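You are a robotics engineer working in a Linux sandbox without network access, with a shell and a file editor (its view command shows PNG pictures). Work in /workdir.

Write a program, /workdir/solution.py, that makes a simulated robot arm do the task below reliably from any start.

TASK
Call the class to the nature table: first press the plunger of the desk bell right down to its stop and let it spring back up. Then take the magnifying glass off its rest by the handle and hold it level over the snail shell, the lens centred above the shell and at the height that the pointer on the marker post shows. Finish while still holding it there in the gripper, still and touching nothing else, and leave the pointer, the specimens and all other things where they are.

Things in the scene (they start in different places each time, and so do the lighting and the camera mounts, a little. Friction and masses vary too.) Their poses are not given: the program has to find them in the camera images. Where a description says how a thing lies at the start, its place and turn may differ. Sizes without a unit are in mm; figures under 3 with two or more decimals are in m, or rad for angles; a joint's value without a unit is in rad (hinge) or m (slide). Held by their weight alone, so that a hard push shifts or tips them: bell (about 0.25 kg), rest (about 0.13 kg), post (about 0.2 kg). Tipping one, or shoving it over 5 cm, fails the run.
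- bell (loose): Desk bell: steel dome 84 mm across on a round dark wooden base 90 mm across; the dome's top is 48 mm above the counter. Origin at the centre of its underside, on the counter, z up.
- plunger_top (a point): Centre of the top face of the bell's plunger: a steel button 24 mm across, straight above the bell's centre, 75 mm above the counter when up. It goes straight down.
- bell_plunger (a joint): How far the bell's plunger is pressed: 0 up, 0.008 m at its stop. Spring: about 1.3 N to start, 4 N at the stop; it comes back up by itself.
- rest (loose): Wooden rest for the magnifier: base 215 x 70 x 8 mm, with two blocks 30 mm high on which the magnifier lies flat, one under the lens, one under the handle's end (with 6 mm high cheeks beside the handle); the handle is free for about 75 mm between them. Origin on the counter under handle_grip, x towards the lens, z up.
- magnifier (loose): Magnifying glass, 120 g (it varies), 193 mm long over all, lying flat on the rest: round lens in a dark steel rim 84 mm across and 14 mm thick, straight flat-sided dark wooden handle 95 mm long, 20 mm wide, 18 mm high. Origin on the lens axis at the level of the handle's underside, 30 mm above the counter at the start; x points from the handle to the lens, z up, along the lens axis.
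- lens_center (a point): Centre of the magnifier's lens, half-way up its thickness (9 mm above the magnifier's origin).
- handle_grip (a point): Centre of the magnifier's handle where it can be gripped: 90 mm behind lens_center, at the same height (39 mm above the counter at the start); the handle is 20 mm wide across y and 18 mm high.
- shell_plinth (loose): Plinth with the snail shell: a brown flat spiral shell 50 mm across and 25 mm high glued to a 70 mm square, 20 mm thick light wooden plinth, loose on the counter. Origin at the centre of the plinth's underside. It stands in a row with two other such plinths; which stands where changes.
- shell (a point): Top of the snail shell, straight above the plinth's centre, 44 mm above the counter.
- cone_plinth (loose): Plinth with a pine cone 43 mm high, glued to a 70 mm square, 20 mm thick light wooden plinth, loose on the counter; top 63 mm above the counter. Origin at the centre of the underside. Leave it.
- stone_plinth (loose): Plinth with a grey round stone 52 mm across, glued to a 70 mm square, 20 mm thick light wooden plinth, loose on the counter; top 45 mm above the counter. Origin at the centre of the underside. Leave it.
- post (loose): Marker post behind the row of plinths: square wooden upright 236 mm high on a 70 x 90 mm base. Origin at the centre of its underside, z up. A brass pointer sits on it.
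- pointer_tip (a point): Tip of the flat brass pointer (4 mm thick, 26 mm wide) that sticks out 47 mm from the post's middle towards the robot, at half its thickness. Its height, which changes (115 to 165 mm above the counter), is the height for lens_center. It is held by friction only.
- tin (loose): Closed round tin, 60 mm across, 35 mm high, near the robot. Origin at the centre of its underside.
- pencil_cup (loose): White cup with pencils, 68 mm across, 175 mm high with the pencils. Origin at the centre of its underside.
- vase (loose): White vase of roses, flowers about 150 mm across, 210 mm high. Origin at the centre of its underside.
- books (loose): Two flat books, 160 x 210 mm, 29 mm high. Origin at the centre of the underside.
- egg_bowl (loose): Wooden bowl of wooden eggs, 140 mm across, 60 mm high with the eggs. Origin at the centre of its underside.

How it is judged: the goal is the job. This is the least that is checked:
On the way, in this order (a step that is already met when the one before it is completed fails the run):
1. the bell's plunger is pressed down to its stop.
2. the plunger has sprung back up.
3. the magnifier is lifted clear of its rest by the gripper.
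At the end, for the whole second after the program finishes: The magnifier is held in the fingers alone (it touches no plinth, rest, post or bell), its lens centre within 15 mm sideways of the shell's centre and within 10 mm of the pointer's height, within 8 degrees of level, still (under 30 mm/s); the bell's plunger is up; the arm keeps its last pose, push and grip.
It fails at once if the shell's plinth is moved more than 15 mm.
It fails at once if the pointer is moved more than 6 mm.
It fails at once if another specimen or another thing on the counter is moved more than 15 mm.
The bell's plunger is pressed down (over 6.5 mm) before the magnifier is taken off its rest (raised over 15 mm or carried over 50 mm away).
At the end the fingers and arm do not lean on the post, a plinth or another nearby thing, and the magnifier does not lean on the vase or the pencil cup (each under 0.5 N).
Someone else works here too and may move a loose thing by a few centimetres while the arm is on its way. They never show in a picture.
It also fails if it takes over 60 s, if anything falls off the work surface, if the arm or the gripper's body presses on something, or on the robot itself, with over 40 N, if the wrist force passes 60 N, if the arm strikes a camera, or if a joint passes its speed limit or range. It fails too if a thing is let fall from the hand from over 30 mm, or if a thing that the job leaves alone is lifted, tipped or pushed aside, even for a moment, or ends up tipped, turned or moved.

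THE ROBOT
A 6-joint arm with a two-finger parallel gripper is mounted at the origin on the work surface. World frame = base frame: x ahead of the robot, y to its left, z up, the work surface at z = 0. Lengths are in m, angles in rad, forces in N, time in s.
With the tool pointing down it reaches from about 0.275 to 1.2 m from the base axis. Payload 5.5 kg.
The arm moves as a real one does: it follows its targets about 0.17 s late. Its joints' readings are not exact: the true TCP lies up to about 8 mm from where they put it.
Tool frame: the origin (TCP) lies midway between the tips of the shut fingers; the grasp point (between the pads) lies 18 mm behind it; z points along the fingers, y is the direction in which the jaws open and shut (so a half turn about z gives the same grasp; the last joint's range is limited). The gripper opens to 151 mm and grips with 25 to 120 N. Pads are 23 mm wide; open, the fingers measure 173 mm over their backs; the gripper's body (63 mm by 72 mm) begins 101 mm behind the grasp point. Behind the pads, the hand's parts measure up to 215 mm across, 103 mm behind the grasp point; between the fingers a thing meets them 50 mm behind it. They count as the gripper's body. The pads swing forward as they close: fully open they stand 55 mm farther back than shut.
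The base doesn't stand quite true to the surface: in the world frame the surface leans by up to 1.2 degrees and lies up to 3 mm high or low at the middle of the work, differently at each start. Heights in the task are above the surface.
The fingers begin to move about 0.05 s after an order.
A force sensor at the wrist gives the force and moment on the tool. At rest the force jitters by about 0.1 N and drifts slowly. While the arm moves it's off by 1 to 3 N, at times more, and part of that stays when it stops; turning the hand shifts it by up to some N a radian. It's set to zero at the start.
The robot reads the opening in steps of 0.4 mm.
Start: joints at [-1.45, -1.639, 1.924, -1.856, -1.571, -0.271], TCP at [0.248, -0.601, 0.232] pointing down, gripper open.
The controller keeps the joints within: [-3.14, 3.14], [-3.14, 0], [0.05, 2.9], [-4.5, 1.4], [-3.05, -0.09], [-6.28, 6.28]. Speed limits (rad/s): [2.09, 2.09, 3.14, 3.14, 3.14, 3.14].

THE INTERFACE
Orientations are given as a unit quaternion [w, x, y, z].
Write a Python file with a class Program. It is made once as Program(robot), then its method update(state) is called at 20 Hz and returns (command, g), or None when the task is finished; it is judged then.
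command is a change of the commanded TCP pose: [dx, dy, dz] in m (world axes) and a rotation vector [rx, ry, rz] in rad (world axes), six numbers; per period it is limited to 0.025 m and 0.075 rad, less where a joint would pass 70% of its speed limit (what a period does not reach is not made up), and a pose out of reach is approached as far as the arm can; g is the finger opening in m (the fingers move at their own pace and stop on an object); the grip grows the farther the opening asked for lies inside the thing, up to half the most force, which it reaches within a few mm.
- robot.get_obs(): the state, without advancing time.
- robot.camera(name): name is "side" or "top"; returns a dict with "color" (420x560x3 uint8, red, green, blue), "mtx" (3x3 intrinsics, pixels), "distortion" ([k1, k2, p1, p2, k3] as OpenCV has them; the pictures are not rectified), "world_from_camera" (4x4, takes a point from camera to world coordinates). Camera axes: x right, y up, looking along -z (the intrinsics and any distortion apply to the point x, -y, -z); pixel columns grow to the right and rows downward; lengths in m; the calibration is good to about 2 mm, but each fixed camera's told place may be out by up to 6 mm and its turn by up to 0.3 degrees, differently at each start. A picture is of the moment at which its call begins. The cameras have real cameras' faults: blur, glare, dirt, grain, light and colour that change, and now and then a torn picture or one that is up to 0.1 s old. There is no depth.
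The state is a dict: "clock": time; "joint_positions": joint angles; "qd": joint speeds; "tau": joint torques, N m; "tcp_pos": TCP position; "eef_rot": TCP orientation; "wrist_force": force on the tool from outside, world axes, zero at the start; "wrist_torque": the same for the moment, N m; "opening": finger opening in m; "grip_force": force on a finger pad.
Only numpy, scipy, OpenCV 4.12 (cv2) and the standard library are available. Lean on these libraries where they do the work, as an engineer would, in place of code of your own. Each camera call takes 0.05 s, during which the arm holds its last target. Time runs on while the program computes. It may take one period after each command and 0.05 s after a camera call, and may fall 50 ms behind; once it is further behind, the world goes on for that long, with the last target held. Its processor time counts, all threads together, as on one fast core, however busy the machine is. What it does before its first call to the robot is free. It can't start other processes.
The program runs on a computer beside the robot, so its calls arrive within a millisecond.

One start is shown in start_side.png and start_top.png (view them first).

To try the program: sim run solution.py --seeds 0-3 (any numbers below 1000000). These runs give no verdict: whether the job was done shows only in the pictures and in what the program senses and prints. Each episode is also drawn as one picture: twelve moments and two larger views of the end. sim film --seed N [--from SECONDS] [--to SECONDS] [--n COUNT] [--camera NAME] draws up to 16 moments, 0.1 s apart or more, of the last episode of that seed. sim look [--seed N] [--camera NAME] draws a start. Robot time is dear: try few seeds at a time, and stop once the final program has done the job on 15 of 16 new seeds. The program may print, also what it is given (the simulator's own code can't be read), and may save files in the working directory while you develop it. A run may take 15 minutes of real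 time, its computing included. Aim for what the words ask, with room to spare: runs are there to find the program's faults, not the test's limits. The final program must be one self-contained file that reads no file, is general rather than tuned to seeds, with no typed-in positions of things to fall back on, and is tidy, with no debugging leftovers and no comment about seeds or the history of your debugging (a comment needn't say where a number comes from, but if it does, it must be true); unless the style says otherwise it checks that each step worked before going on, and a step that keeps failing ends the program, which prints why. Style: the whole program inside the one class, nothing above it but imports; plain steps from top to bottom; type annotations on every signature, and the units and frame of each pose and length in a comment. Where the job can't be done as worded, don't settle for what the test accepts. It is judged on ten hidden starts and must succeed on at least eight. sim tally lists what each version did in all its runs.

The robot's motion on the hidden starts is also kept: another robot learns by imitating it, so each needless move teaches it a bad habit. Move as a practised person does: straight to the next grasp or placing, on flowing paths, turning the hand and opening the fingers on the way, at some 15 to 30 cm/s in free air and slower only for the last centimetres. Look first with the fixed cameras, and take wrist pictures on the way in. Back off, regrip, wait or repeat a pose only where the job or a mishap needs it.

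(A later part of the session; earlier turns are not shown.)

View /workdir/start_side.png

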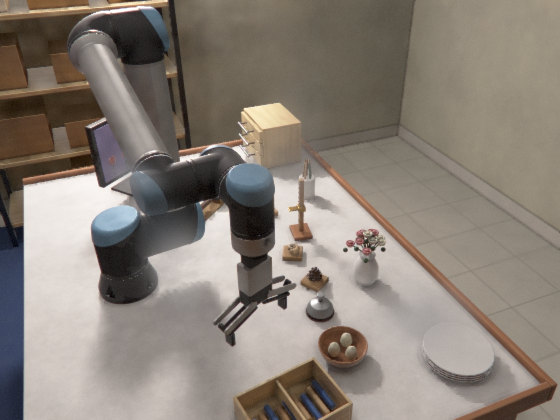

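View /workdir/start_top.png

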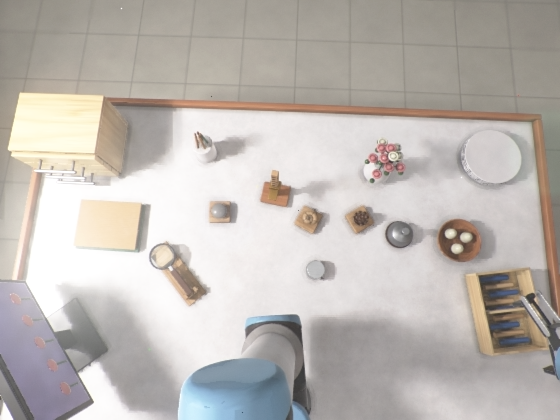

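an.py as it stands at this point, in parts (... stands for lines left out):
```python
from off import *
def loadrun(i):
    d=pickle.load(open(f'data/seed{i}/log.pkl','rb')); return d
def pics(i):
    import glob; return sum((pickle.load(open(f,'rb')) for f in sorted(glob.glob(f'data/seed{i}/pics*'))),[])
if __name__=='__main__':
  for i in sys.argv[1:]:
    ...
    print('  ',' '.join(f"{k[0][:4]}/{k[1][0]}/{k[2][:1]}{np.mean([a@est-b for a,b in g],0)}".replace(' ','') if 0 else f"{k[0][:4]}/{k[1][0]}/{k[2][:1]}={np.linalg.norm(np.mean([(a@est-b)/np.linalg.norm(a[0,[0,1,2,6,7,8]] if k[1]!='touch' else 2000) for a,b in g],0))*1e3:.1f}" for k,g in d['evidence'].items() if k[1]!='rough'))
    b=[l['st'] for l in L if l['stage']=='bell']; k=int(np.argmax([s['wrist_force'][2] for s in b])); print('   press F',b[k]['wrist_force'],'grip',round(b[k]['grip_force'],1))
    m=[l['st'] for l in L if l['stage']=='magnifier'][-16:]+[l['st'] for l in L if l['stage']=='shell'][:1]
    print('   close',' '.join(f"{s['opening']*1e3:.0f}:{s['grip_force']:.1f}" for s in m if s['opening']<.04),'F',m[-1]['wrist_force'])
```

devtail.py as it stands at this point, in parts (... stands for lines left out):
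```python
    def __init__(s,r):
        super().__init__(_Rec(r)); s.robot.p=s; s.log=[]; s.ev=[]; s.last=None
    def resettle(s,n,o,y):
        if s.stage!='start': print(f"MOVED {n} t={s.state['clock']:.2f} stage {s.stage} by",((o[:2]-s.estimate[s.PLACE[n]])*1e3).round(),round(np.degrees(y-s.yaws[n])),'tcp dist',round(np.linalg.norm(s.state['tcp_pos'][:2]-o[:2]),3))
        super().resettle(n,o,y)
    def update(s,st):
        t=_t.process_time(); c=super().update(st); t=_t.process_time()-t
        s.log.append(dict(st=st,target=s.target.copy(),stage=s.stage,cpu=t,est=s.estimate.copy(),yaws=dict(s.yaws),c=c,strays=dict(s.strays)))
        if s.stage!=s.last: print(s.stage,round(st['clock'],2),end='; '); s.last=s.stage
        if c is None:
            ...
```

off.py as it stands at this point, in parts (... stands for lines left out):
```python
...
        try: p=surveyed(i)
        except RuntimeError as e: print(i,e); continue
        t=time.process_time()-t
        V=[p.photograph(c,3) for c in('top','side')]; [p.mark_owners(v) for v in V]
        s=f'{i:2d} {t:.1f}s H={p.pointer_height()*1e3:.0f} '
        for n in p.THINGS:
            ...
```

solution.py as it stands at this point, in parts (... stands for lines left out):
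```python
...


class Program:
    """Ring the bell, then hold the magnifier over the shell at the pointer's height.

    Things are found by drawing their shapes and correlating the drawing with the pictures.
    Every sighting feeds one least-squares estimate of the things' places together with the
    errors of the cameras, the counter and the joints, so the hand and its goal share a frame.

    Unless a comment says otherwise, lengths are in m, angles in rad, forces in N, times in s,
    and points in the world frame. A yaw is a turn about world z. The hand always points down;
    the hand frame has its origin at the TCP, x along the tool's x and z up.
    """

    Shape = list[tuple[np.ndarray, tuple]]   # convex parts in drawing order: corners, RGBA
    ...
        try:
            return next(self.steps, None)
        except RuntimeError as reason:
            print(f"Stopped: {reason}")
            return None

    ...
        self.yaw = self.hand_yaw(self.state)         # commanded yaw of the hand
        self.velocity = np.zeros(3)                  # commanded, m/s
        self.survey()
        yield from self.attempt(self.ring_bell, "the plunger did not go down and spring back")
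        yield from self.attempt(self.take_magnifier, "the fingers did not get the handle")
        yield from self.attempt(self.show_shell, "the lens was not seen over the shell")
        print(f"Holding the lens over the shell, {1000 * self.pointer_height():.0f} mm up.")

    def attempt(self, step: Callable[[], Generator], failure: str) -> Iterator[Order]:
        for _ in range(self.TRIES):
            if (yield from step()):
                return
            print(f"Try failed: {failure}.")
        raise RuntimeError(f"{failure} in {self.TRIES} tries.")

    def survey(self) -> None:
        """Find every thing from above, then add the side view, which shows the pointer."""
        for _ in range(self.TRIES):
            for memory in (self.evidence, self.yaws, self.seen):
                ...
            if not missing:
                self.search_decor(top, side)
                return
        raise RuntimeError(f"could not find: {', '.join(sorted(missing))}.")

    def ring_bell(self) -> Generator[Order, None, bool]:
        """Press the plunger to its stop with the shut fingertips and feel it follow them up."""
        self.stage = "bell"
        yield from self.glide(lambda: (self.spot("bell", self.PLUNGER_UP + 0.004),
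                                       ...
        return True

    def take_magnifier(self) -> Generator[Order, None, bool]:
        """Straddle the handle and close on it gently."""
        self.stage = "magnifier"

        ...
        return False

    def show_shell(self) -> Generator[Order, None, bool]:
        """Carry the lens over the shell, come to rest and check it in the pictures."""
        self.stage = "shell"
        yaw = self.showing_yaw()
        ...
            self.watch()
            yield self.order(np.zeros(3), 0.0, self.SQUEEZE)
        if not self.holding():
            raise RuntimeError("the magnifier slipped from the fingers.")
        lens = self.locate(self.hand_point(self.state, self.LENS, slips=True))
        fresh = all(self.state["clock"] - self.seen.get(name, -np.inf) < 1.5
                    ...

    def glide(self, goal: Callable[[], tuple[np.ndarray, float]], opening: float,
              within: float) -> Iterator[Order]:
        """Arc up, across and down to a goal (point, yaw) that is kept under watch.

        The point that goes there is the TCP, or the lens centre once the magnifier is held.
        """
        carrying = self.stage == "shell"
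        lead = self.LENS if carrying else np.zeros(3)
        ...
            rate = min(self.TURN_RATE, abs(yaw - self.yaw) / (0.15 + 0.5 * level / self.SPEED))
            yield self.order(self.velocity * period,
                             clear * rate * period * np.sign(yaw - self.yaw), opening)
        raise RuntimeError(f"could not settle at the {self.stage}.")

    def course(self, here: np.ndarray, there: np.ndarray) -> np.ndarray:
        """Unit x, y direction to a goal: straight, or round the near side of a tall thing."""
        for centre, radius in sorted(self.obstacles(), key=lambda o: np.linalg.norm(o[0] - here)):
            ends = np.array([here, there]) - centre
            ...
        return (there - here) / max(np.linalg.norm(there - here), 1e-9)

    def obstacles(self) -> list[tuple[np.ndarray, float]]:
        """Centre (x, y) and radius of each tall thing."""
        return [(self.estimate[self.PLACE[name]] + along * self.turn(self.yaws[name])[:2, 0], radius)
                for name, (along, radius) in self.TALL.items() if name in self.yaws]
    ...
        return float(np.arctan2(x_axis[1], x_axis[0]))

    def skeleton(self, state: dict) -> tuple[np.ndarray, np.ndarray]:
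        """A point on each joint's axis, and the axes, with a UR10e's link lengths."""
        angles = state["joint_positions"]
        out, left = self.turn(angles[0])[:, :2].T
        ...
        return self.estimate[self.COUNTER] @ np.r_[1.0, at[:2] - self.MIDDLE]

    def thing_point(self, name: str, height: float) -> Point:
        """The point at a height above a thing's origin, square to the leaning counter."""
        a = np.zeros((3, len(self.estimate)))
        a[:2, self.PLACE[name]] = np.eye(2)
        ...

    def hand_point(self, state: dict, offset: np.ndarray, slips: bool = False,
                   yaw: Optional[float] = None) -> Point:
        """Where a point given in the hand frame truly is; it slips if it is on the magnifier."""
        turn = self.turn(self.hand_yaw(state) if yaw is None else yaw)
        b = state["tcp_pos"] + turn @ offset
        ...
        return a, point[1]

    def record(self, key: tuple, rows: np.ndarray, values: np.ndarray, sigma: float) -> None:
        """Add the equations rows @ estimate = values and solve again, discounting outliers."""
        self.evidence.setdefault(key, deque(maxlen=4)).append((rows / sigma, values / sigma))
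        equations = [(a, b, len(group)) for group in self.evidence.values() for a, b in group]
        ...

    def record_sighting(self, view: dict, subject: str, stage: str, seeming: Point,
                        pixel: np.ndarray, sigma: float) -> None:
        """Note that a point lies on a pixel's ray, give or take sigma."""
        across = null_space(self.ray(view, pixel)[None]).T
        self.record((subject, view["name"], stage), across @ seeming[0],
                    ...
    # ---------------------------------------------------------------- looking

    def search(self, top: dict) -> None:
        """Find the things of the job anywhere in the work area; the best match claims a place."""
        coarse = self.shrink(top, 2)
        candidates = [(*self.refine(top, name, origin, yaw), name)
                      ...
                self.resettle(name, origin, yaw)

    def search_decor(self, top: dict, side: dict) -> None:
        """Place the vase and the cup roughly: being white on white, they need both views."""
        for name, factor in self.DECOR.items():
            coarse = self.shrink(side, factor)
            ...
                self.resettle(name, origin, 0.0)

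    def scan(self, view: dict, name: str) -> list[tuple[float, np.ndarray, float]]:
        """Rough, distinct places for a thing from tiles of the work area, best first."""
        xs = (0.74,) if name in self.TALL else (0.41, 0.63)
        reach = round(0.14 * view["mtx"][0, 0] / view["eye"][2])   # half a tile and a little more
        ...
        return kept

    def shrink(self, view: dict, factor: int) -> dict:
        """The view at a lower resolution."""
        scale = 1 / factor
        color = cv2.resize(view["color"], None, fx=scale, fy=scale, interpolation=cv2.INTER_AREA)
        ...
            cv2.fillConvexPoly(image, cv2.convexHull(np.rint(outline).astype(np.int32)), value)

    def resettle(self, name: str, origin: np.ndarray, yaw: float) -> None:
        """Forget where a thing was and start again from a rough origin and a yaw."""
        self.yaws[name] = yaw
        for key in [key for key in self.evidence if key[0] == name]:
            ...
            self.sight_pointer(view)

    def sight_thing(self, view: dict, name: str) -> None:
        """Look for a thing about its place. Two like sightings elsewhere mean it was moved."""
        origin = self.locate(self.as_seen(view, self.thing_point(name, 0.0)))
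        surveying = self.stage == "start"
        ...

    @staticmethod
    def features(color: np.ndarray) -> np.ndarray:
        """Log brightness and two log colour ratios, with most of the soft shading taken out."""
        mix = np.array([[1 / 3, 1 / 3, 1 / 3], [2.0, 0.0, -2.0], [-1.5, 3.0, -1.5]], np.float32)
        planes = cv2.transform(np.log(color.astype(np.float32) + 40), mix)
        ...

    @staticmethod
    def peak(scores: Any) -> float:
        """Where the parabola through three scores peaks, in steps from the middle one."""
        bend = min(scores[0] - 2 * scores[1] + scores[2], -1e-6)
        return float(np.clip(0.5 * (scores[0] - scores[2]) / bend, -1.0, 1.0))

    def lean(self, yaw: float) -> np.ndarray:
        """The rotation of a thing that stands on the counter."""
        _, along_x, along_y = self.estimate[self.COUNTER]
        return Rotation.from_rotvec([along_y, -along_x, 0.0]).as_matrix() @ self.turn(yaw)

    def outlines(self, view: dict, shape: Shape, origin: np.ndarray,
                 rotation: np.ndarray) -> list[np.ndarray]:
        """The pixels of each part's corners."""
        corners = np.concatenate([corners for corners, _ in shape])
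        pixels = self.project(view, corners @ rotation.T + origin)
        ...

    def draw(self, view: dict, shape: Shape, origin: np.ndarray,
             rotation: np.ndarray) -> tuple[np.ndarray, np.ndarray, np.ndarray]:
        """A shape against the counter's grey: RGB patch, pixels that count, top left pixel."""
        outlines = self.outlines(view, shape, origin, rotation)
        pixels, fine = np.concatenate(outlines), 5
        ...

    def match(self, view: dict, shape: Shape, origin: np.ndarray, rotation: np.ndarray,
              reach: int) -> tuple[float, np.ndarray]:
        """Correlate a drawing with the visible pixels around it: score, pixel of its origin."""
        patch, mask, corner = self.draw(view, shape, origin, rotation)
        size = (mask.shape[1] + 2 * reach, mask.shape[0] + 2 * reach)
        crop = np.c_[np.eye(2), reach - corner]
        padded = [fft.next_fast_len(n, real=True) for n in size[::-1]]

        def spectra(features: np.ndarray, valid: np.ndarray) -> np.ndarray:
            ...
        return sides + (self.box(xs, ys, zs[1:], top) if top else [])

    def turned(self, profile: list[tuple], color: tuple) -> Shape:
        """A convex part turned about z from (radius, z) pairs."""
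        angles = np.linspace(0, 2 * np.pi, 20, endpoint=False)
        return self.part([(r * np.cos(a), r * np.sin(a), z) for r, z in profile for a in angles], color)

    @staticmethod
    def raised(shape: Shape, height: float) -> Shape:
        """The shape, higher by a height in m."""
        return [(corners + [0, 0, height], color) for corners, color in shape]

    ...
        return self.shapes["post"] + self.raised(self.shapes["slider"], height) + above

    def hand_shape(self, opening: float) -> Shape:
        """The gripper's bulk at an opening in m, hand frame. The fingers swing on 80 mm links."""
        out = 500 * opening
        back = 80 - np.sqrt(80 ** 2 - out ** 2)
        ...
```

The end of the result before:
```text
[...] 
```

```bash
cd /workdir; cp solution.py v1.py; cat > solution.py <<'E'
from collections import deque
from typing import Any, Callable, Generator, Iterator, Optional, Sequence

import cv2
import numpy as np
from scipy import fft
from scipy.linalg import null_space
from scipy.spatial.transform import Rotation


class Program:
    """Ring the bell, then hold the magnifier over the shell at the pointer's height.

    Things are found by drawing their shapes and correlating the drawings with the pictures.
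    Every sighting feeds one least-squares estimate of the things' places together with the
    errors of the cameras, the counter and the joints, so the hand and its goal share a frame.

    Unless a comment says otherwise, lengths are in m, angles in rad, forces in N and times in
    s, and points are in the world frame. A yaw is a turn about world z. The hand always points
    down; the hand frame has its origin at the TCP, x along the tool's x, and z up.
    """

    Shape = list[tuple[np.ndarray, tuple]]   # convex parts in drawing order: corners, RGBA
    Point = tuple[np.ndarray, np.ndarray]    # (A, b): the point lies at A @ estimate + b
    Fit = tuple[float, np.ndarray, float]    # a thing's score, origin and yaw in one view
    Order = tuple[np.ndarray, float]         # pose change in world axes, finger opening

    PERIOD = 0.05
    SPEED, CLIMB = 0.24, 0.15                # m/s, overall and up or down
    ACCELERATION, TURN_RATE = 0.9, 0.7       # m/s^2, rad/s
    TRIES = 3
    UP = np.array([0.0, 0.0, 1.0])

    # Heights above the counter.
    PLUNGER_UP, PLUNGER_STOP = 0.075, 0.067
    LENS_ON_REST = 0.039
    TRAVEL_HEIGHT = 0.115                    # clear of all but the tall things

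    LENS = np.array([0.085, 0.0, 0.015])     # planned place of the held lens's centre, hand frame
    CAP = np.array([0.0, 0.0, 0.432])        # the blue cap on top of the wrist, hand frame
    OPEN, SQUEEZE = 0.048, 0.010             # finger openings asked for around the handle

    # The things, each with the yaws (degrees) at which it is first looked for.
    THINGS = {"bell": (0,), "magnifier": range(-60, 61, 15), "post": (-15, 0, 15),
              "shell": (0, 30, 60), "cone": (0, 30, 60), "stone": (0, 30, 60),
              "vase": (0,), "cup": (0,)}
    # Things only placed roughly and once, each with the factor its pictures are shrunk by.
    DECOR = {"vase": 4, "cup": 2}
    # Things to steer round, each a circle: centre along the thing's own x, radius.
    TALL = {"post": (-0.015, 0.036), "vase": (0.0, 0.075), "cup": (0.0, 0.036)}
    MIN_SCORE = 0.4                          # correlation below which a match is no sighting

    # Layout of the estimate, and the prior standard deviation of each entry.
    CAMERA = {"top": 0, "side": 6}           # shift (3) and turn (3) from the told pose
    COUNTER = slice(12, 15)                  # height at MIDDLE, slope along x, slope along y
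    JOINTS = slice(15, 21)                   # true angle less the reading
    SLIP = slice(21, 24)                     # the held lens's centre less LENS, hand frame
    PLACE = {name: slice(24 + 2 * i, 26 + 2 * i) for i, name in enumerate(THINGS)}   # x, y
    SPREAD = np.array(([0.003] * 3 + [0.0025] * 3) * 2 + [0.002, 0.01, 0.01] + [0.0025] * 6
                      + [0.002, 0.001, 0.003] + [10.0] * 2 * len(THINGS))
    MIDDLE = np.array([0.55, 0.0])           # x, y of the middle of the work area

    def __init__(self, robot: Any) -> None:
        cv2.setNumThreads(1)
        self.robot = robot
        self.shapes = self.build_shapes()
        self.estimate = np.zeros(len(self.SPREAD))
        self.evidence: dict[tuple, deque] = {}   # the latest equations, by subject and source
        self.yaws: dict[str, float] = {}         # of the things found
        self.seen: dict[str, float] = {}         # clock at each subject's latest sighting
        self.strays: dict[str, tuple] = {}       # (x, y), clock of a sighting in a new place
        self.heights: list[float] = []           # readings of the pointer, above the counter
        self.stage = "survey"                    # then the thing that the hand is making for
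        self.pictures = 0
        self.state: dict = {}
        self.target = np.zeros(3)                # commanded TCP position
        self.velocity = np.zeros(3)              # of the target, m/s
        self.yaw = 0.0                           # commanded yaw of the hand
        self.steps = self.job()

    def update(self, state: dict) -> Optional[Order]:
        self.state = state
        try:
            return next(self.steps, None)
        except RuntimeError as reason:
            print(f"Stopped: {reason}")
            return None

    # ------------------------------------------------------------------ the job

    def job(self) -> Iterator[Order]:
        self.target, self.yaw = self.state["tcp_pos"].copy(), self.hand_yaw(self.state)
        self.survey()
        yield from self.attempt(self.ring_bell, "the plunger did not go down and spring back")
        yield from self.attempt(self.take_magnifier, "the fingers did not get the handle")
        yield from self.attempt(self.show_shell, "the lens was not seen over the shell")
        print(f"Holding the lens over the shell, {1000 * self.pointer_height():.0f} mm up.")

    def attempt(self, step: Callable[[], Generator], failure: str) -> Iterator[Order]:
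        for _ in range(self.TRIES):
            if (yield from step()):
                return
            print(f"Try failed: {failure}.")
        raise RuntimeError(f"{failure} in {self.TRIES} tries.")

    def survey(self) -> None:
        """Find every thing from above, then add the side view, which shows the pointer."""
        for _ in range(self.TRIES):
            for memory in (self.evidence, self.yaws, self.seen, self.heights):
                memory.clear()
            top, side = self.photograph("top", 3), self.photograph("side", 3)
            self.search(top)
            for view in (top, side, top, side):
                self.follow(view)
            missing = {"bell", "magnifier", "shell", "post"} - set(self.seen)
            if not missing:
                self.search_decor(top, side)
                return
        raise RuntimeError(f"could not find: {', '.join(sorted(missing))}.")

    def ring_bell(self) -> Generator[Order, None, bool]:
        """Press the plunger to its stop with the shut fingertips and feel it follow them up."""
        self.stage = "bell"

        def goal() -> tuple[np.ndarray, float]:
            return self.spot("bell", self.PLUNGER_UP + 0.005), self.yaws["magnifier"]

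        yield from self.glide(goal, 0.0, within=0.004)
        unloaded = self.state["wrist_force"][2]

        def push() -> float:
            """The upward force on the fingertips; each shut pad bears half of it."""
            return max(self.state["wrist_force"][2] - unloaded, 2 * self.state["grip_force"])

        floor = self.target[2] - 0.029           # past the stop, short of the dome
        while push() < 7.0:
            if self.target[2] < floor:
                return False
            speed = np.interp(push(), [1.5, 3.0], [0.018, 0.007])   # m/s, slow for the stop
            yield self.order(-speed * self.PERIOD * self.UP, 0.0, 0.0)

        pressed, sprung = self.state, False
        self.velocity = 0.035 * self.UP
        while (rise := self.state["tcp_pos"][2] - pressed["tcp_pos"][2]) < 0.006:
            sprung |= rise > 0.003 and push() > 0.8
            yield self.order(self.velocity * self.PERIOD, 0.0, 0.0)

        tips = self.hand_point(pressed, np.zeros(3))
        stop = self.thing_point("bell", self.PLUNGER_STOP)
        if not sprung or abs(self.locate(tips)[2] - self.locate(stop)[2]) > 0.013:
            return False
        self.record(("touch",), (tips[0] - stop[0])[2:], (stop[1] - tips[1])[2:], 0.0005)
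        return True

    def take_magnifier(self) -> Generator[Order, None, bool]:
        """Straddle the handle and close on it gently."""
        self.stage = "magnifier"

        def goal() -> tuple[np.ndarray, float]:
            yaw = self.yaws["magnifier"]
            return self.spot("magnifier", self.LENS_ON_REST) - self.turn(yaw) @ self.LENS, yaw

        yield from self.glide(goal, self.OPEN, within=0.001)
        closing = np.linspace(self.OPEN, self.SQUEEZE, 10)[1:]
        for opening in [*closing, *[self.SQUEEZE] * 8]:
            yield self.order(np.zeros(3), 0.0, opening)
            if opening == self.SQUEEZE and self.holding():
                return True
        for _ in range(6):
            yield self.order(np.zeros(3), 0.0, self.OPEN)
        above = self.locate(self.hand_point(self.state, 0.07 * self.UP))
        yield from self.glide(lambda: (above, self.yaw), self.OPEN, within=0.005)
        return False

    def show_shell(self) -> Generator[Order, None, bool]:
        """Carry the lens over the shell, come to rest and check it in the pictures."""
        self.stage = "shell"
        if not self.heights:
            raise RuntimeError("could not find the pointer.")
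        yaw = self.yaw

        def goal() -> tuple[np.ndarray, float]:
            nonlocal yaw
            yaw = self.roomy_yaw(yaw)
            return self.spot("shell", self.pointer_height()), yaw

        yield from self.glide(goal, self.SQUEEZE, within=0.001)
        for _ in range(2):
            yield self.order(np.zeros(3), 0.0, self.SQUEEZE)
            self.watch()
        if not self.holding():
            raise RuntimeError("the magnifier slipped from the fingers.")
        lens = self.locate(self.hand_point(self.state, self.LENS, slips=True))
        fresh = all(self.state["clock"] - self.seen.get(name, -np.inf) < 1.5
                    for name in ("lens", "shell"))
        return fresh and not self.in_doubt() and np.linalg.norm(lens - goal()[0]) < 0.004

    def holding(self) -> bool:
        return 0.014 < self.state["opening"] < 0.023 and self.state["grip_force"] > 30

    def roomy_yaw(self, preferred: float) -> float:
        """The yaw nearest the preferred one that keeps the hand off tall things at the shell."""
        yaws = np.r_[preferred, np.radians(np.arange(-45, 46, 5))]
        hands = self.estimate[self.PLACE["shell"]] - self.LENS[0] * np.c_[np.cos(yaws), np.sin(yaws)]
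        crowding = sum(np.maximum(0.0, radius + 0.075 - np.linalg.norm(hands - centre, axis=1))
                       for centre, radius in self.obstacles())
        return float(yaws[np.argmin(np.abs(yaws - preferred) + 50 * crowding)])

    # ------------------------------------------------------------------ motion

    def order(self, shift: np.ndarray, turn: float, opening: float) -> Order:
        self.target = self.target + shift
        self.yaw += turn
        return np.r_[shift, 0.0, 0.0, turn], opening

    def glide(self, goal: Callable[[], tuple[np.ndarray, float]], opening: float,
              within: float) -> Iterator[Order]:
        """Arc up, across and down to a goal (point, yaw) that is kept under watch.

        The point that goes there is the TCP, or the lens's centre once the magnifier is held.
        """
        carrying = self.stage == "shell"
        lead = self.LENS if carrying else np.zeros(3)
        funnel = 0.08 if carrying else 0.015     # level distance over which to reach goal height
        began = looked = self.state["clock"]
        distance = np.inf
        while self.state["clock"] < began + 12.0:
            if np.linalg.norm(self.state["wrist_force"]) > 25.0:
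                raise RuntimeError(f"the hand ran into something on its way to the {self.stage}.")
            period = self.PERIOD
            if distance < 0.15 or self.state["clock"] > looked + 0.27:
                looked = self.state["clock"]
                self.watch()
                period *= 2                      # the picture took a period too

            point, yaw = goal()
            commanded = dict(self.state, tcp_pos=self.target)
            here = self.locate(self.hand_point(commanded, lead, slips=carrying, yaw=self.yaw))
            level, distance = np.linalg.norm((point - here)[:2]), np.linalg.norm(point - here)
            if distance < within and abs(yaw - self.yaw) < 0.01 and not self.in_doubt():
                self.velocity = np.zeros(3)
                return

            lofted = 1 - np.exp(-max(level - 0.003, 0.0) / funnel)
            travel = self.counter_height(here) + self.TRAVEL_HEIGHT
            rise = point[2] + lofted * (travel - point[2]) - here[2]
            climb = rise / (0.2 if rise > 0 else 0.22 + level / self.SPEED)
            if self.in_doubt():
                climb = max(climb, 0.0)
            clear = np.interp(rise, [0.015, 0.05], [1.0, 0.0])   # lift clear before setting off
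            speed = clear * min(self.SPEED, np.sqrt(0.6 * level), level / 0.15)
            wanted = np.r_[speed * self.course(here[:2], point[:2]),
                           np.clip(climb, -self.CLIMB, self.CLIMB)]
            change = self.limit(wanted - self.velocity, self.ACCELERATION * period)
            self.velocity = self.limit(self.velocity + change, self.SPEED)
            rate = np.clip((yaw - self.yaw) / (0.12 + 0.5 * level / self.SPEED),
                           -self.TURN_RATE, self.TURN_RATE)
            yield self.order(self.velocity * period, clear * rate * period, opening)
        raise RuntimeError(f"could not settle at the {self.stage}.")

    def course(self, here: np.ndarray, there: np.ndarray) -> np.ndarray:
        """Unit x, y direction to a goal: straight, or round the near side of a tall thing."""
        for centre, radius in sorted(self.obstacles(), key=lambda o: np.linalg.norm(o[0] - here)):
            ends = np.array([here, there]) - centre
            ranges = np.linalg.norm(ends, axis=1)
            bearings = np.arctan2(ends[:, 1], ends[:, 0]) % (2 * np.pi)
            berth = min(radius + 0.08, ranges[1] - 0.005)
            tangents = np.arccos(np.minimum(berth / ranges, 1.0))
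            sweep = bearings[1] - bearings[0]
            if abs(sweep) > tangents.sum():
                outward = np.clip((berth - ranges[0]) / 0.03, 0.0, 1.0)
                angle = bearings[0] + np.sign(sweep) * (np.pi / 2 + tangents[0] - outward)
                return np.array([np.cos(angle), np.sin(angle)])
        return (there - here) / max(np.linalg.norm(there - here), 1e-9)

    def obstacles(self) -> list[tuple[np.ndarray, float]]:
        """Centre (x, y) and radius of each tall thing."""
        return [(self.estimate[self.PLACE[name]] + along * self.turn(self.yaws[name])[:2, 0], radius)
                for name, (along, radius) in self.TALL.items() if name in self.yaws]

    @staticmethod
    def limit(vector: np.ndarray, length: float) -> np.ndarray:
        return vector * min(1.0, length / max(np.linalg.norm(vector), 1e-9))

    @staticmethod
    def turn(yaw: float) -> np.ndarray:
        return Rotation.from_rotvec([0.0, 0.0, yaw]).as_matrix()

    @staticmethod
    def hand_yaw(state: dict) -> float:
        x_axis = Rotation.from_quat(np.roll(state["eef_rot"], -1)).as_matrix()[:, 0]
        return float(np.arctan2(x_axis[1], x_axis[0]))

    def skeleton(self, state: dict) -> tuple[np.ndarray, np.ndarray]:
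        """A point on each joint's axis, and the axes, with a UR10e's link lengths."""
        angles = state["joint_positions"]
        out, left = self.turn(angles[0])[:, :2].T
        upper, fore, wrist = (np.cos(pitch) * out - np.sin(pitch) * self.UP
                              for pitch in np.cumsum(angles[1:4]) + [0, 0, np.pi / 2])
        links = [np.zeros(3), 0.1807 * self.UP, 0.6127 * upper, 0.5716 * fore,
                 0.1742 * left, 0.1199 * wrist]
        return np.cumsum(links, axis=0), np.array([self.UP, left, left, left, wrist, -self.UP])

    # ------------------------------------------------------------------ the estimate

    def locate(self, point: Point) -> np.ndarray:
        return point[0] @ self.estimate + point[1]

    def spot(self, name: str, height: float) -> np.ndarray:
        return self.locate(self.thing_point(name, height))

    def counter_height(self, at: np.ndarray) -> float:
        return self.estimate[self.COUNTER] @ np.r_[1.0, at[:2] - self.MIDDLE]

    def pointer_height(self) -> float:
        """Above the counter. Until it is read, the pointer is drawn in the middle of its range."""
        return float(np.median(self.heights)) if self.heights else 0.140

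    def thing_point(self, name: str, height: float) -> Point:
        """The point at a height above a thing's origin, square to the leaning counter."""
        a = np.zeros((3, len(self.estimate)))
        a[:2, self.PLACE[name]] = np.eye(2)
        a[:, self.COUNTER] = [[0, -height, 0], [0, 0, -height],
                              [1, *(self.estimate[self.PLACE[name]] - self.MIDDLE)]]
        return a, height * self.UP

    def hand_point(self, state: dict, offset: np.ndarray, slips: bool = False,
                   yaw: Optional[float] = None) -> Point:
        """Where a point given in the hand frame truly is; it slips if it is on the magnifier."""
        turn = self.turn(self.hand_yaw(state) if yaw is None else yaw)
        b = state["tcp_pos"] + turn @ offset
        origins, axes = self.skeleton(state)
        a = np.zeros((3, len(self.estimate)))
        a[:, self.JOINTS] = np.cross(axes, b - origins).T
        a[:, self.SLIP] = turn * slips
        return a, b

    def as_seen(self, view: dict, point: Point) -> Point:
        """Where a point seems to be if the camera is taken to have its told pose."""
        a, first = point[0].copy(), self.CAMERA[view["name"]]
        a[:, first:first + 3] = -np.eye(3)
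        a[:, first + 3:first + 6] = np.cross(self.locate(point) - view["eye"], np.eye(3)).T
        return a, point[1]

    def record(self, key: tuple, rows: np.ndarray, values: np.ndarray, sigma: float) -> None:
        """Add the equations rows @ estimate = values and solve again, discounting outliers."""
        self.evidence.setdefault(key, deque(maxlen=4)).append((rows / sigma, values / sigma))
        equations = [(a, b, np.full(len(b), 1 / len(group)))
                     for group in self.evidence.values() for a, b in group]
        a, b, shares = map(np.concatenate, zip(*equations))
        weights = shares
        for _ in range(4):
            normal = (a.T * weights) @ a + np.diag(self.SPREAD ** -2.0)
            self.estimate = np.linalg.solve(normal, (a.T * weights) @ b)
            weights = shares / (1 + ((a @ self.estimate - b) / 2) ** 2)

    def record_sighting(self, view: dict, key: tuple, point: Point, pixel: np.ndarray,
                        sigma: float) -> None:
        """Note that a point lies on a pixel's ray, give or take sigma."""
        a, b = self.as_seen(view, point)
        across = null_space(self.ray(view, pixel)[None]).T
        self.record((*key, view["name"]), across @ a, across @ (view["eye"] - b), sigma)
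        self.seen[key[0]] = view["state"]["clock"]

    def resettle(self, name: str, origin: np.ndarray, yaw: float) -> None:
        """Forget where a thing was and start again from a rough origin and a yaw."""
        self.yaws[name] = yaw
        self.evidence = {key: group for key, group in self.evidence.items() if key[0] != name}
        self.record((name, "rough"), np.eye(len(self.estimate))[self.PLACE[name]], origin[:2], 0.03)

    def in_doubt(self) -> bool:
        """Whether the thing that the hand is making for was just seen in a new place."""
        return self.stage in self.strays and self.state["clock"] < self.strays[self.stage][1] + 0.7

    # ------------------------------------------------------------------ finding things

    def search(self, top: dict) -> None:
        """Find the things of the job anywhere in the work area; the best match claims a place."""
        coarse = self.shrink(top, 2)
        candidates = [(*self.refine(top, name, origin, yaw), name)
                      for name in self.THINGS if name not in self.DECOR
                      for _, origin, yaw in self.scan(coarse, name)[:3]]
        for score, origin, yaw, name in sorted(candidates, key=lambda fit: -fit[0]):
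            if score > self.MIN_SCORE and name not in self.yaws and not self.taken(origin, name):
                self.resettle(name, origin, yaw)

    def search_decor(self, top: dict, side: dict) -> None:
        """Place the vase and the cup roughly: being white on white, they need both views."""
        for name, factor in self.DECOR.items():
            coarse = self.shrink(side, factor)
            fits = [((score + self.fit(coarse, name, origin, 0.0, 4)[0]) / 2, origin)
                    for score, origin, _ in self.scan(self.shrink(top, factor), name)]
            score, origin = max(fits, key=lambda fit: fit[0])
            if score > 0.35:
                self.resettle(name, origin, 0.0)

    def scan(self, view: dict, name: str) -> list[Fit]:
        """Rough, distinct places for a thing from tiles of the work area, best first."""
        xs = (0.74,) if name in self.TALL else (0.41, 0.63)        # tall things stand at the back
        reach = round(0.14 * view["mtx"][0, 0] / view["eye"][2])   # pixels, just over half a tile
        fits = [self.fit(view, name, np.array([x, y, 0.0]), np.radians(yaw), reach)
                for x in xs for y in (-0.36, -0.12, 0.12, 0.36) for yaw in self.THINGS[name]]
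        kept = []
        for fit in sorted(fits, key=lambda fit: -fit[0]):
            if all(np.linalg.norm(fit[1] - other[1]) > 0.04 for other in kept):
                kept.append(fit)
        return kept

    def taken(self, origin: np.ndarray, name: str) -> bool:
        """Whether a thing other than the named one stands at an origin."""
        return any(np.linalg.norm(origin[:2] - self.estimate[self.PLACE[other]]) < 0.055
                   for other in self.yaws if other != name)

    def fit(self, view: dict, name: str, origin: np.ndarray, yaw: float, reach: int) -> Fit:
        """Slide a thing over the counter by up to reach pixels."""
        free = (view["owner"] == 0) | (view["owner"] == self.PLACE[name].start)
        score, pixel = self.match(view, view["visible"] & free, self.shape_of(name), origin,
                                  self.lean(yaw), reach)
        ray = self.ray(view, pixel)
        return score, view["eye"] + ray * (origin[2] - view["eye"][2]) / ray[2], yaw

    def refine(self, view: dict, name: str, origin: np.ndarray, yaw: float) -> Fit:
        """Improve a nearly right origin and yaw."""
        _, origin, _ = self.fit(view, name, origin, yaw, 8)
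        for step in np.radians([8, 3]) if len(self.THINGS[name]) > 1 else ():
            fits = [self.fit(view, name, origin, yaw + k * step, 4) for k in (-1, 0, 1)]
            origin = max(fits, key=lambda fit: fit[0])[1]
            yaw += step * self.peak([fit[0] for fit in fits])
        return self.fit(view, name, origin, yaw, 4)

    # ------------------------------------------------------------------ keeping watch

    def watch(self) -> None:
        """Take a picture with the cameras in turn, and follow the hand and the things in it."""
        self.pictures += 1
        view = self.photograph(("side", "top")[self.pictures % 2])
        self.sight_hand(view)
        self.follow(view)

    def follow(self, view: dict) -> None:
        """Label each thing's pixels, so that no other thing is matched to them, and sight it."""
        origins = {name: self.locate(self.as_seen(view, self.thing_point(name, 0.0)))
                   for name in self.yaws}
        view["owner"][:] = 0
        for name in sorted(origins, key=lambda name: -np.linalg.norm(origins[name] - view["eye"])):
            outlines = self.outlines(view, self.shape_of(name), origins[name], self.lean(self.yaws[name]))
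            self.fill(view["owner"], outlines, self.PLACE[name].start)
        for name, origin in origins.items():
            if name not in self.DECOR and (name, self.stage) != ("magnifier", "shell"):
                self.sight_thing(view, name, origin)

    def sight_thing(self, view: dict, name: str, expected: np.ndarray) -> None:
        """Look for a thing about its place. Two like sightings elsewhere mean it was moved."""
        surveying = self.stage == "survey"
        score, found, yaw = self.fit(view, name, expected, self.yaws[name], 8 if surveying else 24)
        if not surveying and np.linalg.norm(found - expected) > 0.008:
            if score < 0.3:
                return
            score, found, yaw = self.refine(view, name, found, yaw)
            place = self.estimate[self.PLACE[name]] + (found - expected)[:2]
            if score < self.MIN_SCORE + 0.05 or self.taken(place, name):
                return
            if name not in self.strays or np.linalg.norm(place - self.strays[name][0]) > 0.01:
                self.strays[name] = place, view["state"]["clock"]
                return
            self.resettle(name, place, yaw)
        if score > self.MIN_SCORE:
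            self.strays.pop(name, None)
            self.record_sighting(view, (name,), self.thing_point(name, 0.0),
                                 self.project(view, found)[0], 0.001)
            if (name, view["name"]) == ("post", "side"):
                self.read_pointer(view, found)

    def read_pointer(self, view: dict, foot: np.ndarray) -> None:
        """Measure the pointer's height along the post, from the post's origin in this view."""
        lean = self.lean(self.yaws["post"])
        score, pixel = self.match(view, view["visible"], self.shapes["pointer"],
                                  foot + self.pointer_height() * lean[:, 2], lean, 14)
        if score > self.MIN_SCORE:
            lines = np.c_[lean[:, 2], self.ray(view, pixel)]
            self.heights.append(np.linalg.lstsq(lines, view["eye"] - foot, rcond=None)[0][0])

    def sight_hand(self, view: dict) -> None:
        """Find the cap on top of the wrist and the held lens, unless they are moving fast."""
        state = view["state"]
        origins, axes = self.skeleton(state)
        speed = np.linalg.norm(state["qd"] @ np.cross(axes, state["tcp_pos"] - origins))
        if speed > 0.16:
            return
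        marks = []   # name, pixels to use, place in the hand frame, yaw, reach in pixels
        if view["name"] == "top":
            marks.append(("cap", np.ones_like(view["visible"]), self.CAP, state["joint_positions"][0], 14))
        if self.stage == "shell":
            marks.append(("lens", view["past_arm"], self.LENS, self.hand_yaw(state), 6))
        for name, visible, offset, yaw, reach in marks:
            point = self.hand_point(state, offset, slips=name == "lens")
            score, pixel = self.match(view, visible, self.shapes[name],
                                      self.locate(self.as_seen(view, point)), self.turn(yaw), reach)
            if score > self.MIN_SCORE:
                self.record_sighting(view, (name, self.stage), point, pixel, 0.001 + 0.03 * speed)

    def photograph(self, name: str, count: int = 1) -> dict:
        """A view: the median of some pictures, the state then, and the pixels left uncovered."""
        state = self.robot.get_obs()
        shots = [self.robot.camera(name) for _ in range(count)]
        color = shots[0]["color"] if count == 1 else np.median([shot["color"] for shot in shots], axis=0)
        view = dict(shots[0], name=name, state=state, color=color, features=self.features(color),
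                    eye=shots[0]["world_from_camera"][:3, 3], owner=np.zeros(color.shape[:2], np.uint8))

        (base, shoulder, elbow, wrist, bend, head), (_, left, *_) = self.skeleton(state)
        limbs = [(base, shoulder, 0.10), (shoulder, shoulder + 0.18 * left, 0.10),
                 (shoulder + 0.18 * left, elbow + 0.18 * left, 0.08),
                 (elbow + 0.18 * left, elbow + 0.04 * left, 0.08),
                 (elbow + 0.04 * left, wrist + 0.04 * left, 0.06),
                 (wrist + 0.02 * left, bend, 0.058), (bend, head, 0.052),
                 (head + 0.025 * self.UP, head - 0.13 * self.UP, 0.053)]   # two ends, radius
        free = np.ones(color.shape[:2], np.uint8)
        for first, last, radius in limbs:
            centres = np.linspace(first, last, 16)
            depths = (view["eye"] - centres) @ view["world_from_camera"][:3, 2]
            for pixel, depth in zip(self.project(view, centres), depths):
                if depth > 0.15 and np.abs(pixel).max() < 2000:
                    cv2.circle(free, pixel.astype(int), int(view["mtx"][0, 0] * radius / depth), 0, -1)

        def cover(shape: list, offset: np.ndarray) -> np.ndarray:
            origin = self.locate(self.as_seen(view, self.hand_point(state, offset)))
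            self.fill(free, self.outlines(view, shape, origin, self.turn(self.hand_yaw(state))), 0)
            return cv2.erode(free, np.ones((3, 3), np.uint8))

        view["visible"] = view["past_arm"] = cover(self.hand_shape(state["opening"]), np.zeros(3))
        if self.stage == "shell":
            view["visible"] = cover(self.shapes["lens"], self.LENS)
        return view

    def shrink(self, view: dict, factor: int) -> dict:
        """The view at a lower resolution."""
        scale = 1 / factor
        color = cv2.resize(view["color"], None, fx=scale, fy=scale, interpolation=cv2.INTER_AREA)
        pixels = np.array([[scale, 0, (scale - 1) / 2], [0, scale, (scale - 1) / 2], [0, 0, 1]])
        return dict(view, features=self.features(color), mtx=pixels @ view["mtx"],
                    **{key: view[key][::factor, ::factor] for key in ("visible", "owner")})

    # ------------------------------------------------------------------ matching drawings

    @staticmethod
    def features(color: np.ndarray) -> np.ndarray:
        """Log brightness and two log colour ratios, with most of the soft shading taken out."""
        mix = np.array([[1 / 3, 1 / 3, 1 / 3], [2.0, 0.0, -2.0], [-1.5, 3.0, -1.5]], np.float32)
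        planes = cv2.transform(np.log(color.astype(np.float32) + 40), mix)
        return planes - 0.8 * cv2.GaussianBlur(planes, (0, 0), 2.0)

    @staticmethod
    def project(view: dict, points: np.ndarray) -> np.ndarray:
        local = (points - view["eye"]) @ view["world_from_camera"][:3, :3] * [1, -1, -1]
        return cv2.projectPoints(local.reshape(-1, 3), np.zeros(3), np.zeros(3),
                                 view["mtx"], view["distortion"])[0][:, 0]

    @staticmethod
    def ray(view: dict, pixel: np.ndarray) -> np.ndarray:
        x, y = cv2.undistortPoints(pixel.reshape(1, 1, 2), view["mtx"], view["distortion"])[0, 0]
        return view["world_from_camera"][:3, :3] @ [x, -y, -1.0]

    @staticmethod
    def peak(scores: Sequence[float]) -> float:
        """Where the parabola through three scores peaks, in steps from the middle one."""
        bend = min(scores[0] - 2 * scores[1] + scores[2], -1e-6)
        return float(np.clip(0.5 * (scores[0] - scores[2]) / bend, -1.0, 1.0))

    @staticmethod
    def fill(image: np.ndarray, outlines: list[np.ndarray], value: int) -> None:
        for outline in outlines:
            cv2.fillConvexPoly(image, cv2.convexHull(np.rint(outline).astype(np.int32)), value)

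    def lean(self, yaw: float) -> np.ndarray:
        """The rotation of a thing that stands on the counter."""
        _, along_x, along_y = self.estimate[self.COUNTER]
        return Rotation.from_rotvec([along_y, -along_x, 0.0]).as_matrix() @ self.turn(yaw)

    def outlines(self, view: dict, shape: Shape, origin: np.ndarray,
                 rotation: np.ndarray) -> list[np.ndarray]:
        """The pixels of each part's corners."""
        parts = [corners for corners, _ in shape]
        pixels = self.project(view, np.concatenate(parts) @ rotation.T + origin)
        return np.split(pixels, np.cumsum([len(corners) for corners in parts])[:-1])

    def draw(self, view: dict, shape: Shape, origin: np.ndarray,
             rotation: np.ndarray) -> tuple[np.ndarray, np.ndarray, np.ndarray]:
        """A shape against the counter's grey: RGB patch, pixels that count, top left pixel."""
        outlines = self.outlines(view, shape, origin, rotation)
        pixels, fine = np.concatenate(outlines), 5
        corner = np.floor(pixels.min(axis=0)).astype(int) - 4
        width, height = np.ceil(pixels.max(axis=0)).astype(int) + 5 - corner
        canvas = np.zeros((height * fine, width * fine, 4), np.uint8)
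        cv2.rectangle(canvas, (0, 0), (width * fine, height * fine), (190, 190, 190, 0), -1)
        for outline, (_, color) in zip(outlines, shape):
            points = np.rint(16 * ((outline - corner + 0.5) * fine - 0.5)).astype(np.int32)
            cv2.fillConvexPoly(canvas, cv2.convexHull(points), color, shift=4)
        patch = cv2.resize(canvas, (width, height), interpolation=cv2.INTER_AREA)
        patch = cv2.GaussianBlur(patch, (0, 0), 0.6)
        margin = cv2.getStructuringElement(cv2.MORPH_ELLIPSE, (7, 7))
        return patch[..., :3], cv2.dilate(np.uint8(patch[..., 3] > 60), margin), corner

    def match(self, view: dict, visible: np.ndarray, shape: Shape, origin: np.ndarray,
              rotation: np.ndarray, reach: int) -> tuple[float, np.ndarray]:
        """Correlate a drawing with the visible pixels around it: score, pixel of its origin.

        This is normalised cross-correlation with a mask on both sides, done by FFT, since
        cv2.matchTemplate can mask only the drawing.
        """
        patch, mask, corner = self.draw(view, shape, origin, rotation)
        size = (mask.shape[1] + 2 * reach, mask.shape[0] + 2 * reach)
        crop = np.c_[np.eye(2), reach - corner]
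        padded = [fft.next_fast_len(n, real=True) for n in size[::-1]]

        def spectra(features: np.ndarray, valid: np.ndarray) -> np.ndarray:
            planes = np.moveaxis(features, 2, 0).copy()
            planes -= planes.mean(axis=(1, 2), keepdims=True)
            stack = np.stack([np.ones_like(planes[0]), (planes ** 2).sum(axis=0), *planes])
            return fft.rfft2(stack * valid, padded)

        seen = spectra(*(cv2.warpAffine(image, crop, size, flags=cv2.INTER_NEAREST)
                         for image in (view["features"], visible)))
        drawn = spectra(self.features(patch), mask).conj()
        products = [*(seen * drawn[0]), *(seen[0] * drawn[1:]), (seen[2:] * drawn[2:]).sum(axis=0)]
        sums = fft.irfft2(np.stack(products), padded)[:, :2 * reach + 1, :2 * reach + 1]
        count, seen_sum, drawn_sum = np.maximum(sums[0], 1), sums[2:5], sums[6:9]
        spreads = [np.maximum(squares - (total ** 2).sum(axis=0) / count, 1e-3 * count)
                   for squares, total in ((sums[1], seen_sum), (sums[5], drawn_sum))]
        covariance = sums[9] - (seen_sum * drawn_sum).sum(axis=0) / count
        scores = covariance / np.sqrt(spreads[0] * spreads[1])
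        scores *= np.minimum(2 * count / mask.sum(), 1)   # a mostly hidden shape proves little

        inner = scores[1:-1, 1:-1]
        row, column = np.add(np.unravel_index(inner.argmax(), inner.shape), 1)
        shift = np.array([column + self.peak(scores[row, column - 1:column + 2]),
                          row + self.peak(scores[row - 1:row + 2, column])]) - reach
        return float(scores[row, column]), self.project(view, origin)[0] + shift

    # ------------------------------------------------------------------ shapes
    # Sizes here are in mm, in each shape's own frame. Colours are RGB beside a counter of 190.

    @staticmethod
    def part(corners: Sequence, color: tuple) -> Shape:
        """One convex part. With a fourth colour entry of 0 it is drawn but not matched."""
        return [(np.array(corners) / 1000, (*color, 255)[:4])]

    def box(self, xs: tuple, ys: tuple, zs: tuple, color: tuple, top: tuple = ()) -> Shape:
        sides = self.part([(x, y, z) for x in xs for y in ys for z in zs], color)
        return sides + (self.box(xs, ys, zs[1:], top) if top else [])

    def turned(self, profile: list[tuple], color: tuple) -> Shape:
        """A convex part turned about z from (radius, z) pairs."""
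        angles = np.arange(20) * np.pi / 10
        return self.part([(r * np.cos(a), r * np.sin(a), z) for r, z in profile for a in angles], color)

    @staticmethod
    def raised(shape: Shape, height: float) -> Shape:
        """The shape, higher by a height in m."""
        return [(corners + [0, 0, height], color) for corners, color in shape]

    def upright(self, zs: tuple, alpha: int = 255) -> Shape:
        """A length of the post's upright."""
        return self.box((-10, 10), (-10, 10), zs, (116, 88, 65, alpha), (172, 145, 119, alpha))

    def shape_of(self, name: str) -> Shape:
        if name != "post":
            return self.shapes[name]
        height = self.pointer_height()
        return (self.shapes["post"] + self.raised(self.shapes["slider"], height)
                + self.upright((1000 * height + 7, 236)))

    def hand_shape(self, opening: float) -> Shape:
        """The gripper's bulk at an opening in m, hand frame. The fingers swing on 80 mm links."""
        out = 500 * opening
        back = 80 - np.sqrt(80 ** 2 - out ** 2)
        grey = (90, 90, 90)
        shape = self.box((-24, 24), (-36, 36), (115, 290), grey)
        for side in (1, -1):
            links = ((out, back + 36), (out + 32, back + 46), (0, 115), (30, 138))
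            shape += self.part([(x, side * y, z) for x in (-22, 22) for y, z in links], grey)
            shape += self.box((-12, 12), (side * out, side * (out + 12)), (back, back + 40), grey)
        return shape

    def build_shapes(self) -> dict[str, Shape]:
        """Things stand on z = 0; the lens, the pointer and the cap are about their middles."""
        wood, wood_top = (110, 85, 64), (159, 126, 95)
        plinth = self.box((-35, 35), (-35, 35), (0, 20), wood, wood_top)
        lens = (self.box((-151, -56), (-10, 10), (-9, 9), (72, 46, 32), (79, 56, 48))
                + self.box((-56, -42), (-5, 5), (-6, 6), (153, 147, 151)))
        for start in np.arange(20) * np.pi / 10:
            lens += self.part([(r * np.cos(a), r * np.sin(a), z) for r in (37, 42) for z in (-7, 7)
                               for a in (start, start + np.pi / 10)], (62, 54, 54))
        rest = (self.box((-173, 42), (-35, 35), (0, 8), (101, 79, 63), (140, 110, 84))
                + self.box((-25, 25), (-31, 31), (8, 30), wood, (176, 148, 123))
                + self.box((-152, -138), (-23, 23), (8, 36), wood, wood_top))
        brass, brass_top = (132, 91, 45), (182, 148, 88)
        slider = (self.box((-14, 14), (-14, 14), (-8, 8), brass, brass_top)
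                  + self.box((-47, -14), (-13, 13), (-2, 2), brass, brass_top))
        cap = self.part([(r * np.cos(a), r * np.sin(a), z - slant * np.cos(a))
                         for r, z, slant in ((45, -11, 19), (42, 11, 0), (36, 20, 0))
                         for a in np.arange(24) * np.pi / 12], (119, 160, 196))
        return {
            "bell": (self.turned([(45, 0), (45, 11)], (47, 38, 36))
                     + self.turned([(42, 11), (41, 24)], (108, 108, 110))
                     + self.turned([(29, 32), (24, 44), (8, 48)], (135, 135, 140))
                     + self.turned([(8, 48), (8, 70)], (88, 88, 88))
                     + self.turned([(12, 70), (12, 75)], (157, 160, 168))),
            "lens": lens,
            "magnifier": rest + self.raised(lens, self.LENS_ON_REST),
            "shell": (plinth + self.turned([(22, 20), (21, 37)], (107, 80, 58))
                      + self.turned([(21, 39), (16, 40)], (155, 130, 104))
                      + self.turned([(8, 40), (4, 44)], (94, 75, 60))),
            "cone": plinth + self.turned([(19, 21), (25, 33), (18, 48), (4, 63)], (58, 39, 27)),
            "stone": plinth + self.turned([(16, 20), (26, 33), (20, 39), (10, 45)], (118, 113, 108)),
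            "post": (self.box((-35, 35), (-45, 45), (0, 13), (79, 57, 50), (126, 88, 65))
                     + self.upright((13, 236))),
            "slider": slider,
            "pointer": self.upright((-50, 0), 0) + slider + self.upright((7, 50), 0),
            "vase": (self.turned([(30, 0), (54, 45), (22, 115)], (161, 157, 156))
                     + self.turned([(10, 125), (38, 166)], (114, 105, 103))
                     + self.turned([(52, 180), (38, 200)], (142, 113, 115))),
            "cup": (self.turned([(34, 0), (34, 97)], (152, 152, 152))
                    + self.turned([(34, 97)], (191, 191, 191))
                    + self.turned([(20, 102), (12, 165)], (110, 99, 90))),
            "cap": (self.turned([(45, -120), (45, 0)], (40, 40, 42, 0))
                    + self.box((-120, 0), (-43, 43), (-61, -30), (60, 60, 62, 0)) + cap),
        }
E
sed -i "s/s.stage!='start'/s.stage!='survey'/; s/strays=dict(s.strays))/strays=dict(s.strays),H=list(s.heights))/" devtail.py
sed -i 's/; \[p.mark_owners(v) for v in V\]//' off.py; python3 off.py 0 18 | cut -c1-150
cat > an.py <<'E'
from off import *
def loadrun(i): return pickle.load(open(f'data/seed{i}/log.pkl','rb'))
def pics(i):
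    import glob; return sum((pickle.load(open(f,'rb')) for f in sorted(glob.glob(f'data/seed{i}/pics*'))),[])
if __name__=='__main__':
  for i in sys.argv[1:]:
    d=loadrun(i); L=d['log']; est=L[-1]['est']; H=np.array(L[-1]['H'])*1e3
    t=np.array([l['st']['clock'] for l in L]); dt=np.diff(t)
    print(f'--- seed {i}: T={t[-1]:.1f} n(dt>.11)={(dt[1:]>.11).sum()} cpu {max(l["cpu"] for l in L[1:-1])*1e3:.0f}ms H',np.percentile(H,[0,25,50,75,100]),len(H),'slip',est[21:24]*1e3,'strays',sorted({k for l in L for k in l['strays']}))
    R={'/'.join(x[:4] for x in k):np.linalg.norm(np.mean([(a@est-b)/np.linalg.norm(a[0,[0,1,2,6,7,8]]) for a,b in g],0))*1e3 for k,g in d['evidence'].items() if k[-1] in('top','side')}
    print('   resid',' '.join(f'{k}={v:.1f}' for k,v in R.items() if v>1.2 or k[:4]=='lens'),'| no',[k for k in('cap/bell/top','cap/magn/top','cap/shel/top','lens/shel/side') if k not in R],[n for n in Program.THINGS if n not in L[-1]['yaws']])
    m=[l['st'] for l in L if l['stage']=='magnifier'][-16:]+[l['st'] for l in L if l['stage']=='shell'][:1]
    print('   close',' '.join(f"{s['opening']*1e3:.0f}:{s['grip_force']:.1f}" for s in m if s['opening']<.034),'F',m[-1]['wrist_force'],'end speed',round(np.linalg.norm(L[-1]['st']['tcp_pos']-L[-2]['st']['tcp_pos'])/dt[-1]*1e3,1),'Fend',L[-1]['st']['wrist_force'])
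E
cat > t12.py <<'E'
from replay import *
for i in (2,7,11,17):
    try:
        d=loadrun(i); d['evidence']['bell','touch','bell']
        r=Rb(); r.P=pics(i); r.k=0
        class P(Program):
            def resettle(s,n,o,y):
                if s.stage!='survey': print('moved',n,s.state['clock'],(o[:2]-s.estimate[s.PLACE[n]])*1e3)
                super().resettle(n,o,y)
        p=P(r); p.survey(); T=[]; st_=set()
        while r.k<len(r.P):
            n,st,_,stage=r.P[r.k]; p.stage=stage; p.state=st; p.pictures=0 if n=='top' else 1; t=time.process_time(); p.watch(); T.append(time.process_time()-t); st_|=set(p.strays)
        print(i,np.percentile(p.heights,[0,25,50,75,100])*1e3,np.mean(T),max(T),st_)
    except Exception as e: raise
E
python3 t12.py
```

```text
 0 2.3s H=149 bell 0.81 0.84 (0.59,-0.27) magn 0.76 0.14 (0.54, 0.15) post 0.80 0.73 (0.69, 0.25) shel 0.62 0.04 (0.43, 0.06) cone 0.80 0.76 (0.62,-0.
 1 2.0s H=142 bell 0.75 0.31 (0.59, 0.25) magn 0.80 0.77 (0.49,-0.39) post 0.80 0.70 (0.67,-0.09) shel 0.79 0.00 (0.49, 0.15) cone 0.81 0.81 (0.64, 0.
 2 1.6s H=131 bell 0.76 0.79 (0.48,-0.32) magn 0.73 0.34 (0.52, 0.16) post 0.80 0.70 (0.71,-0.06) shel 0.73 0.64 (0.70, 0.06) cone 0.72 0.54 (0.50,-0.
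 3 1.7s H=134 bell 0.69 0.31 (0.52, 0.38) magn 0.74 0.70 (0.58,-0.26) post 0.75 0.70 (0.68, 0.00) shel 0.69 0.02 (0.49,-0.05) cone 0.73 0.26 (0.50,-0.
 4 2.3s H=140 bell 0.78 0.62 (0.52,-0.37) magn 0.75 0.10 (0.56, 0.33) post 0.79 0.63 (0.72, 0.22) shel 0.73 0.70 (0.65,-0.22) cone 0.78 0.69 (0.57, 0.
 5 1.5s H=147 bell 0.75 0.00 (0.54, 0.28) magn 0.79 0.63 (0.56,-0.34) post 0.76 0.60 (0.67, 0.08) shel 0.73 0.57 (0.59,-0.21) cone 0.81 0.67 (0.68,-0.
 6 1.6s H=144 bell 0.78 0.77 (0.57,-0.26) magn 0.77 0.13 (0.58, 0.38) post 0.77 0.73 (0.67, 0.12) shel 0.77 0.21 (0.54, 0.14) cone 0.72 0.77 (0.69,-0.
 7 1.9s H=140 bell 0.75 0.08 (0.52, 0.36) magn 0.78 0.77 (0.66,-0.25) post 0.83 0.69 (0.66, 0.04) shel 0.75 0.80 (0.57,-0.08) cone 0.77 0.00 (0.44,-0.
 8 1.4s H=143 bell 0.82 0.82 (0.48,-0.39) magn 0.76 0.38 (0.45, 0.31) post 0.82 0.80 (0.70, 0.03) shel 0.71 0.57 (0.48,-0.08) cone 0.68 0.42 (0.53, 0.
 9 1.7s H=137 bell 0.75 0.00 (0.55, 0.30) magn 0.73 0.44 (0.51,-0.17) post 0.77 0.65 (0.73,-0.09) shel 0.65 0.63 (0.60, 0.03) cone 0.64 0.00 (0.54, 0.
10 1.9s H=125 bell 0.79 0.74 (0.41,-0.36) magn 0.78 0.53 (0.63, 0.23) post 0.82 0.77 (0.71, 0.03) shel 0.73 0.64 (0.59, 0.11) cone 0.75 0.75 (0.56,-0.
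11 2.3s H=138 bell 0.80 0.77 (0.37,-0.37) magn 0.75 0.45 (0.52, 0.18) post 0.78 0.64 (0.69, 0.14) shel 0.74 0.71 (0.62, 0.02) cone 0.78 0.37 (0.47,-0.
12 1.6s H=148 bell 0.75 0.36 (0.50, 0.29) magn 0.80 0.74 (0.60,-0.30) post 0.72 0.72 (0.69,-0.09) shel 0.73 0.00 (0.50, 0.10) cone 0.70 0.75 (0.67, 0.
13 2.1s H=135 bell 0.74 0.64 (0.63, 0.22) magn 0.76 0.61 (0.40,-0.31) post 0.77 0.65 (0.69,-0.08) shel 0.78 0.69 (0.51,-0.09) cone 0.75 0.24 (0.55, 0.
14 2.1s H=152 bell 0.79 0.00 (0.58, 0.35) magn 0.81 0.60 (0.54,-0.27) post 0.76 0.66 (0.75,-0.07) shel 0.64 0.20 (0.48,-0.06) cone 0.75 0.63 (0.60,-0.
15 2.2s H=129 bell 0.77 0.76 (0.38,-0.27) magn 0.81 0.57 (0.51, 0.22) post 0.80 0.73 (0.67, 0.00) shel 0.74 0.74 (0.53,-0.07) cone 0.81 0.17 (0.54, 0.
16 1.8s H=119 bell 0.81 0.00 (0.56, 0.29) magn 0.77 0.73 (0.49,-0.44) post 0.77 0.73 (0.72,-0.02) shel 0.70 0.61 (0.51,-0.16) cone 0.77 0.80 (0.65, 0.
17 2.1s H=133 bell 0.68 0.67 (0.42,-0.38) magn 0.79 0.24 (0.53, 0.13) post 0.80 0.76 (0.71,-0.04) shel 0.73 0.73 (0.58, 0.01) cone 0.76 0.80 (0.66, 0.
moved bell 2.3083 [16.6 -9.1]
2 [123.4 125.3 125.4 125.8 133.2] 0.08134402714925372 0.11179845400000055 {'bell'}
7 [138.9 139.2 139.4 140.6 141. ] 0.08863543717808198 0.14311043600000062 set()
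11 [136.4 136.8 137.5 137.8 138.1] 0.09173701689393941 0.1363241500000001 set()
17 [132.2 132.3 132.4 132.6 133.8] 0.08380623966129024 0.14378743800000393 set()
```

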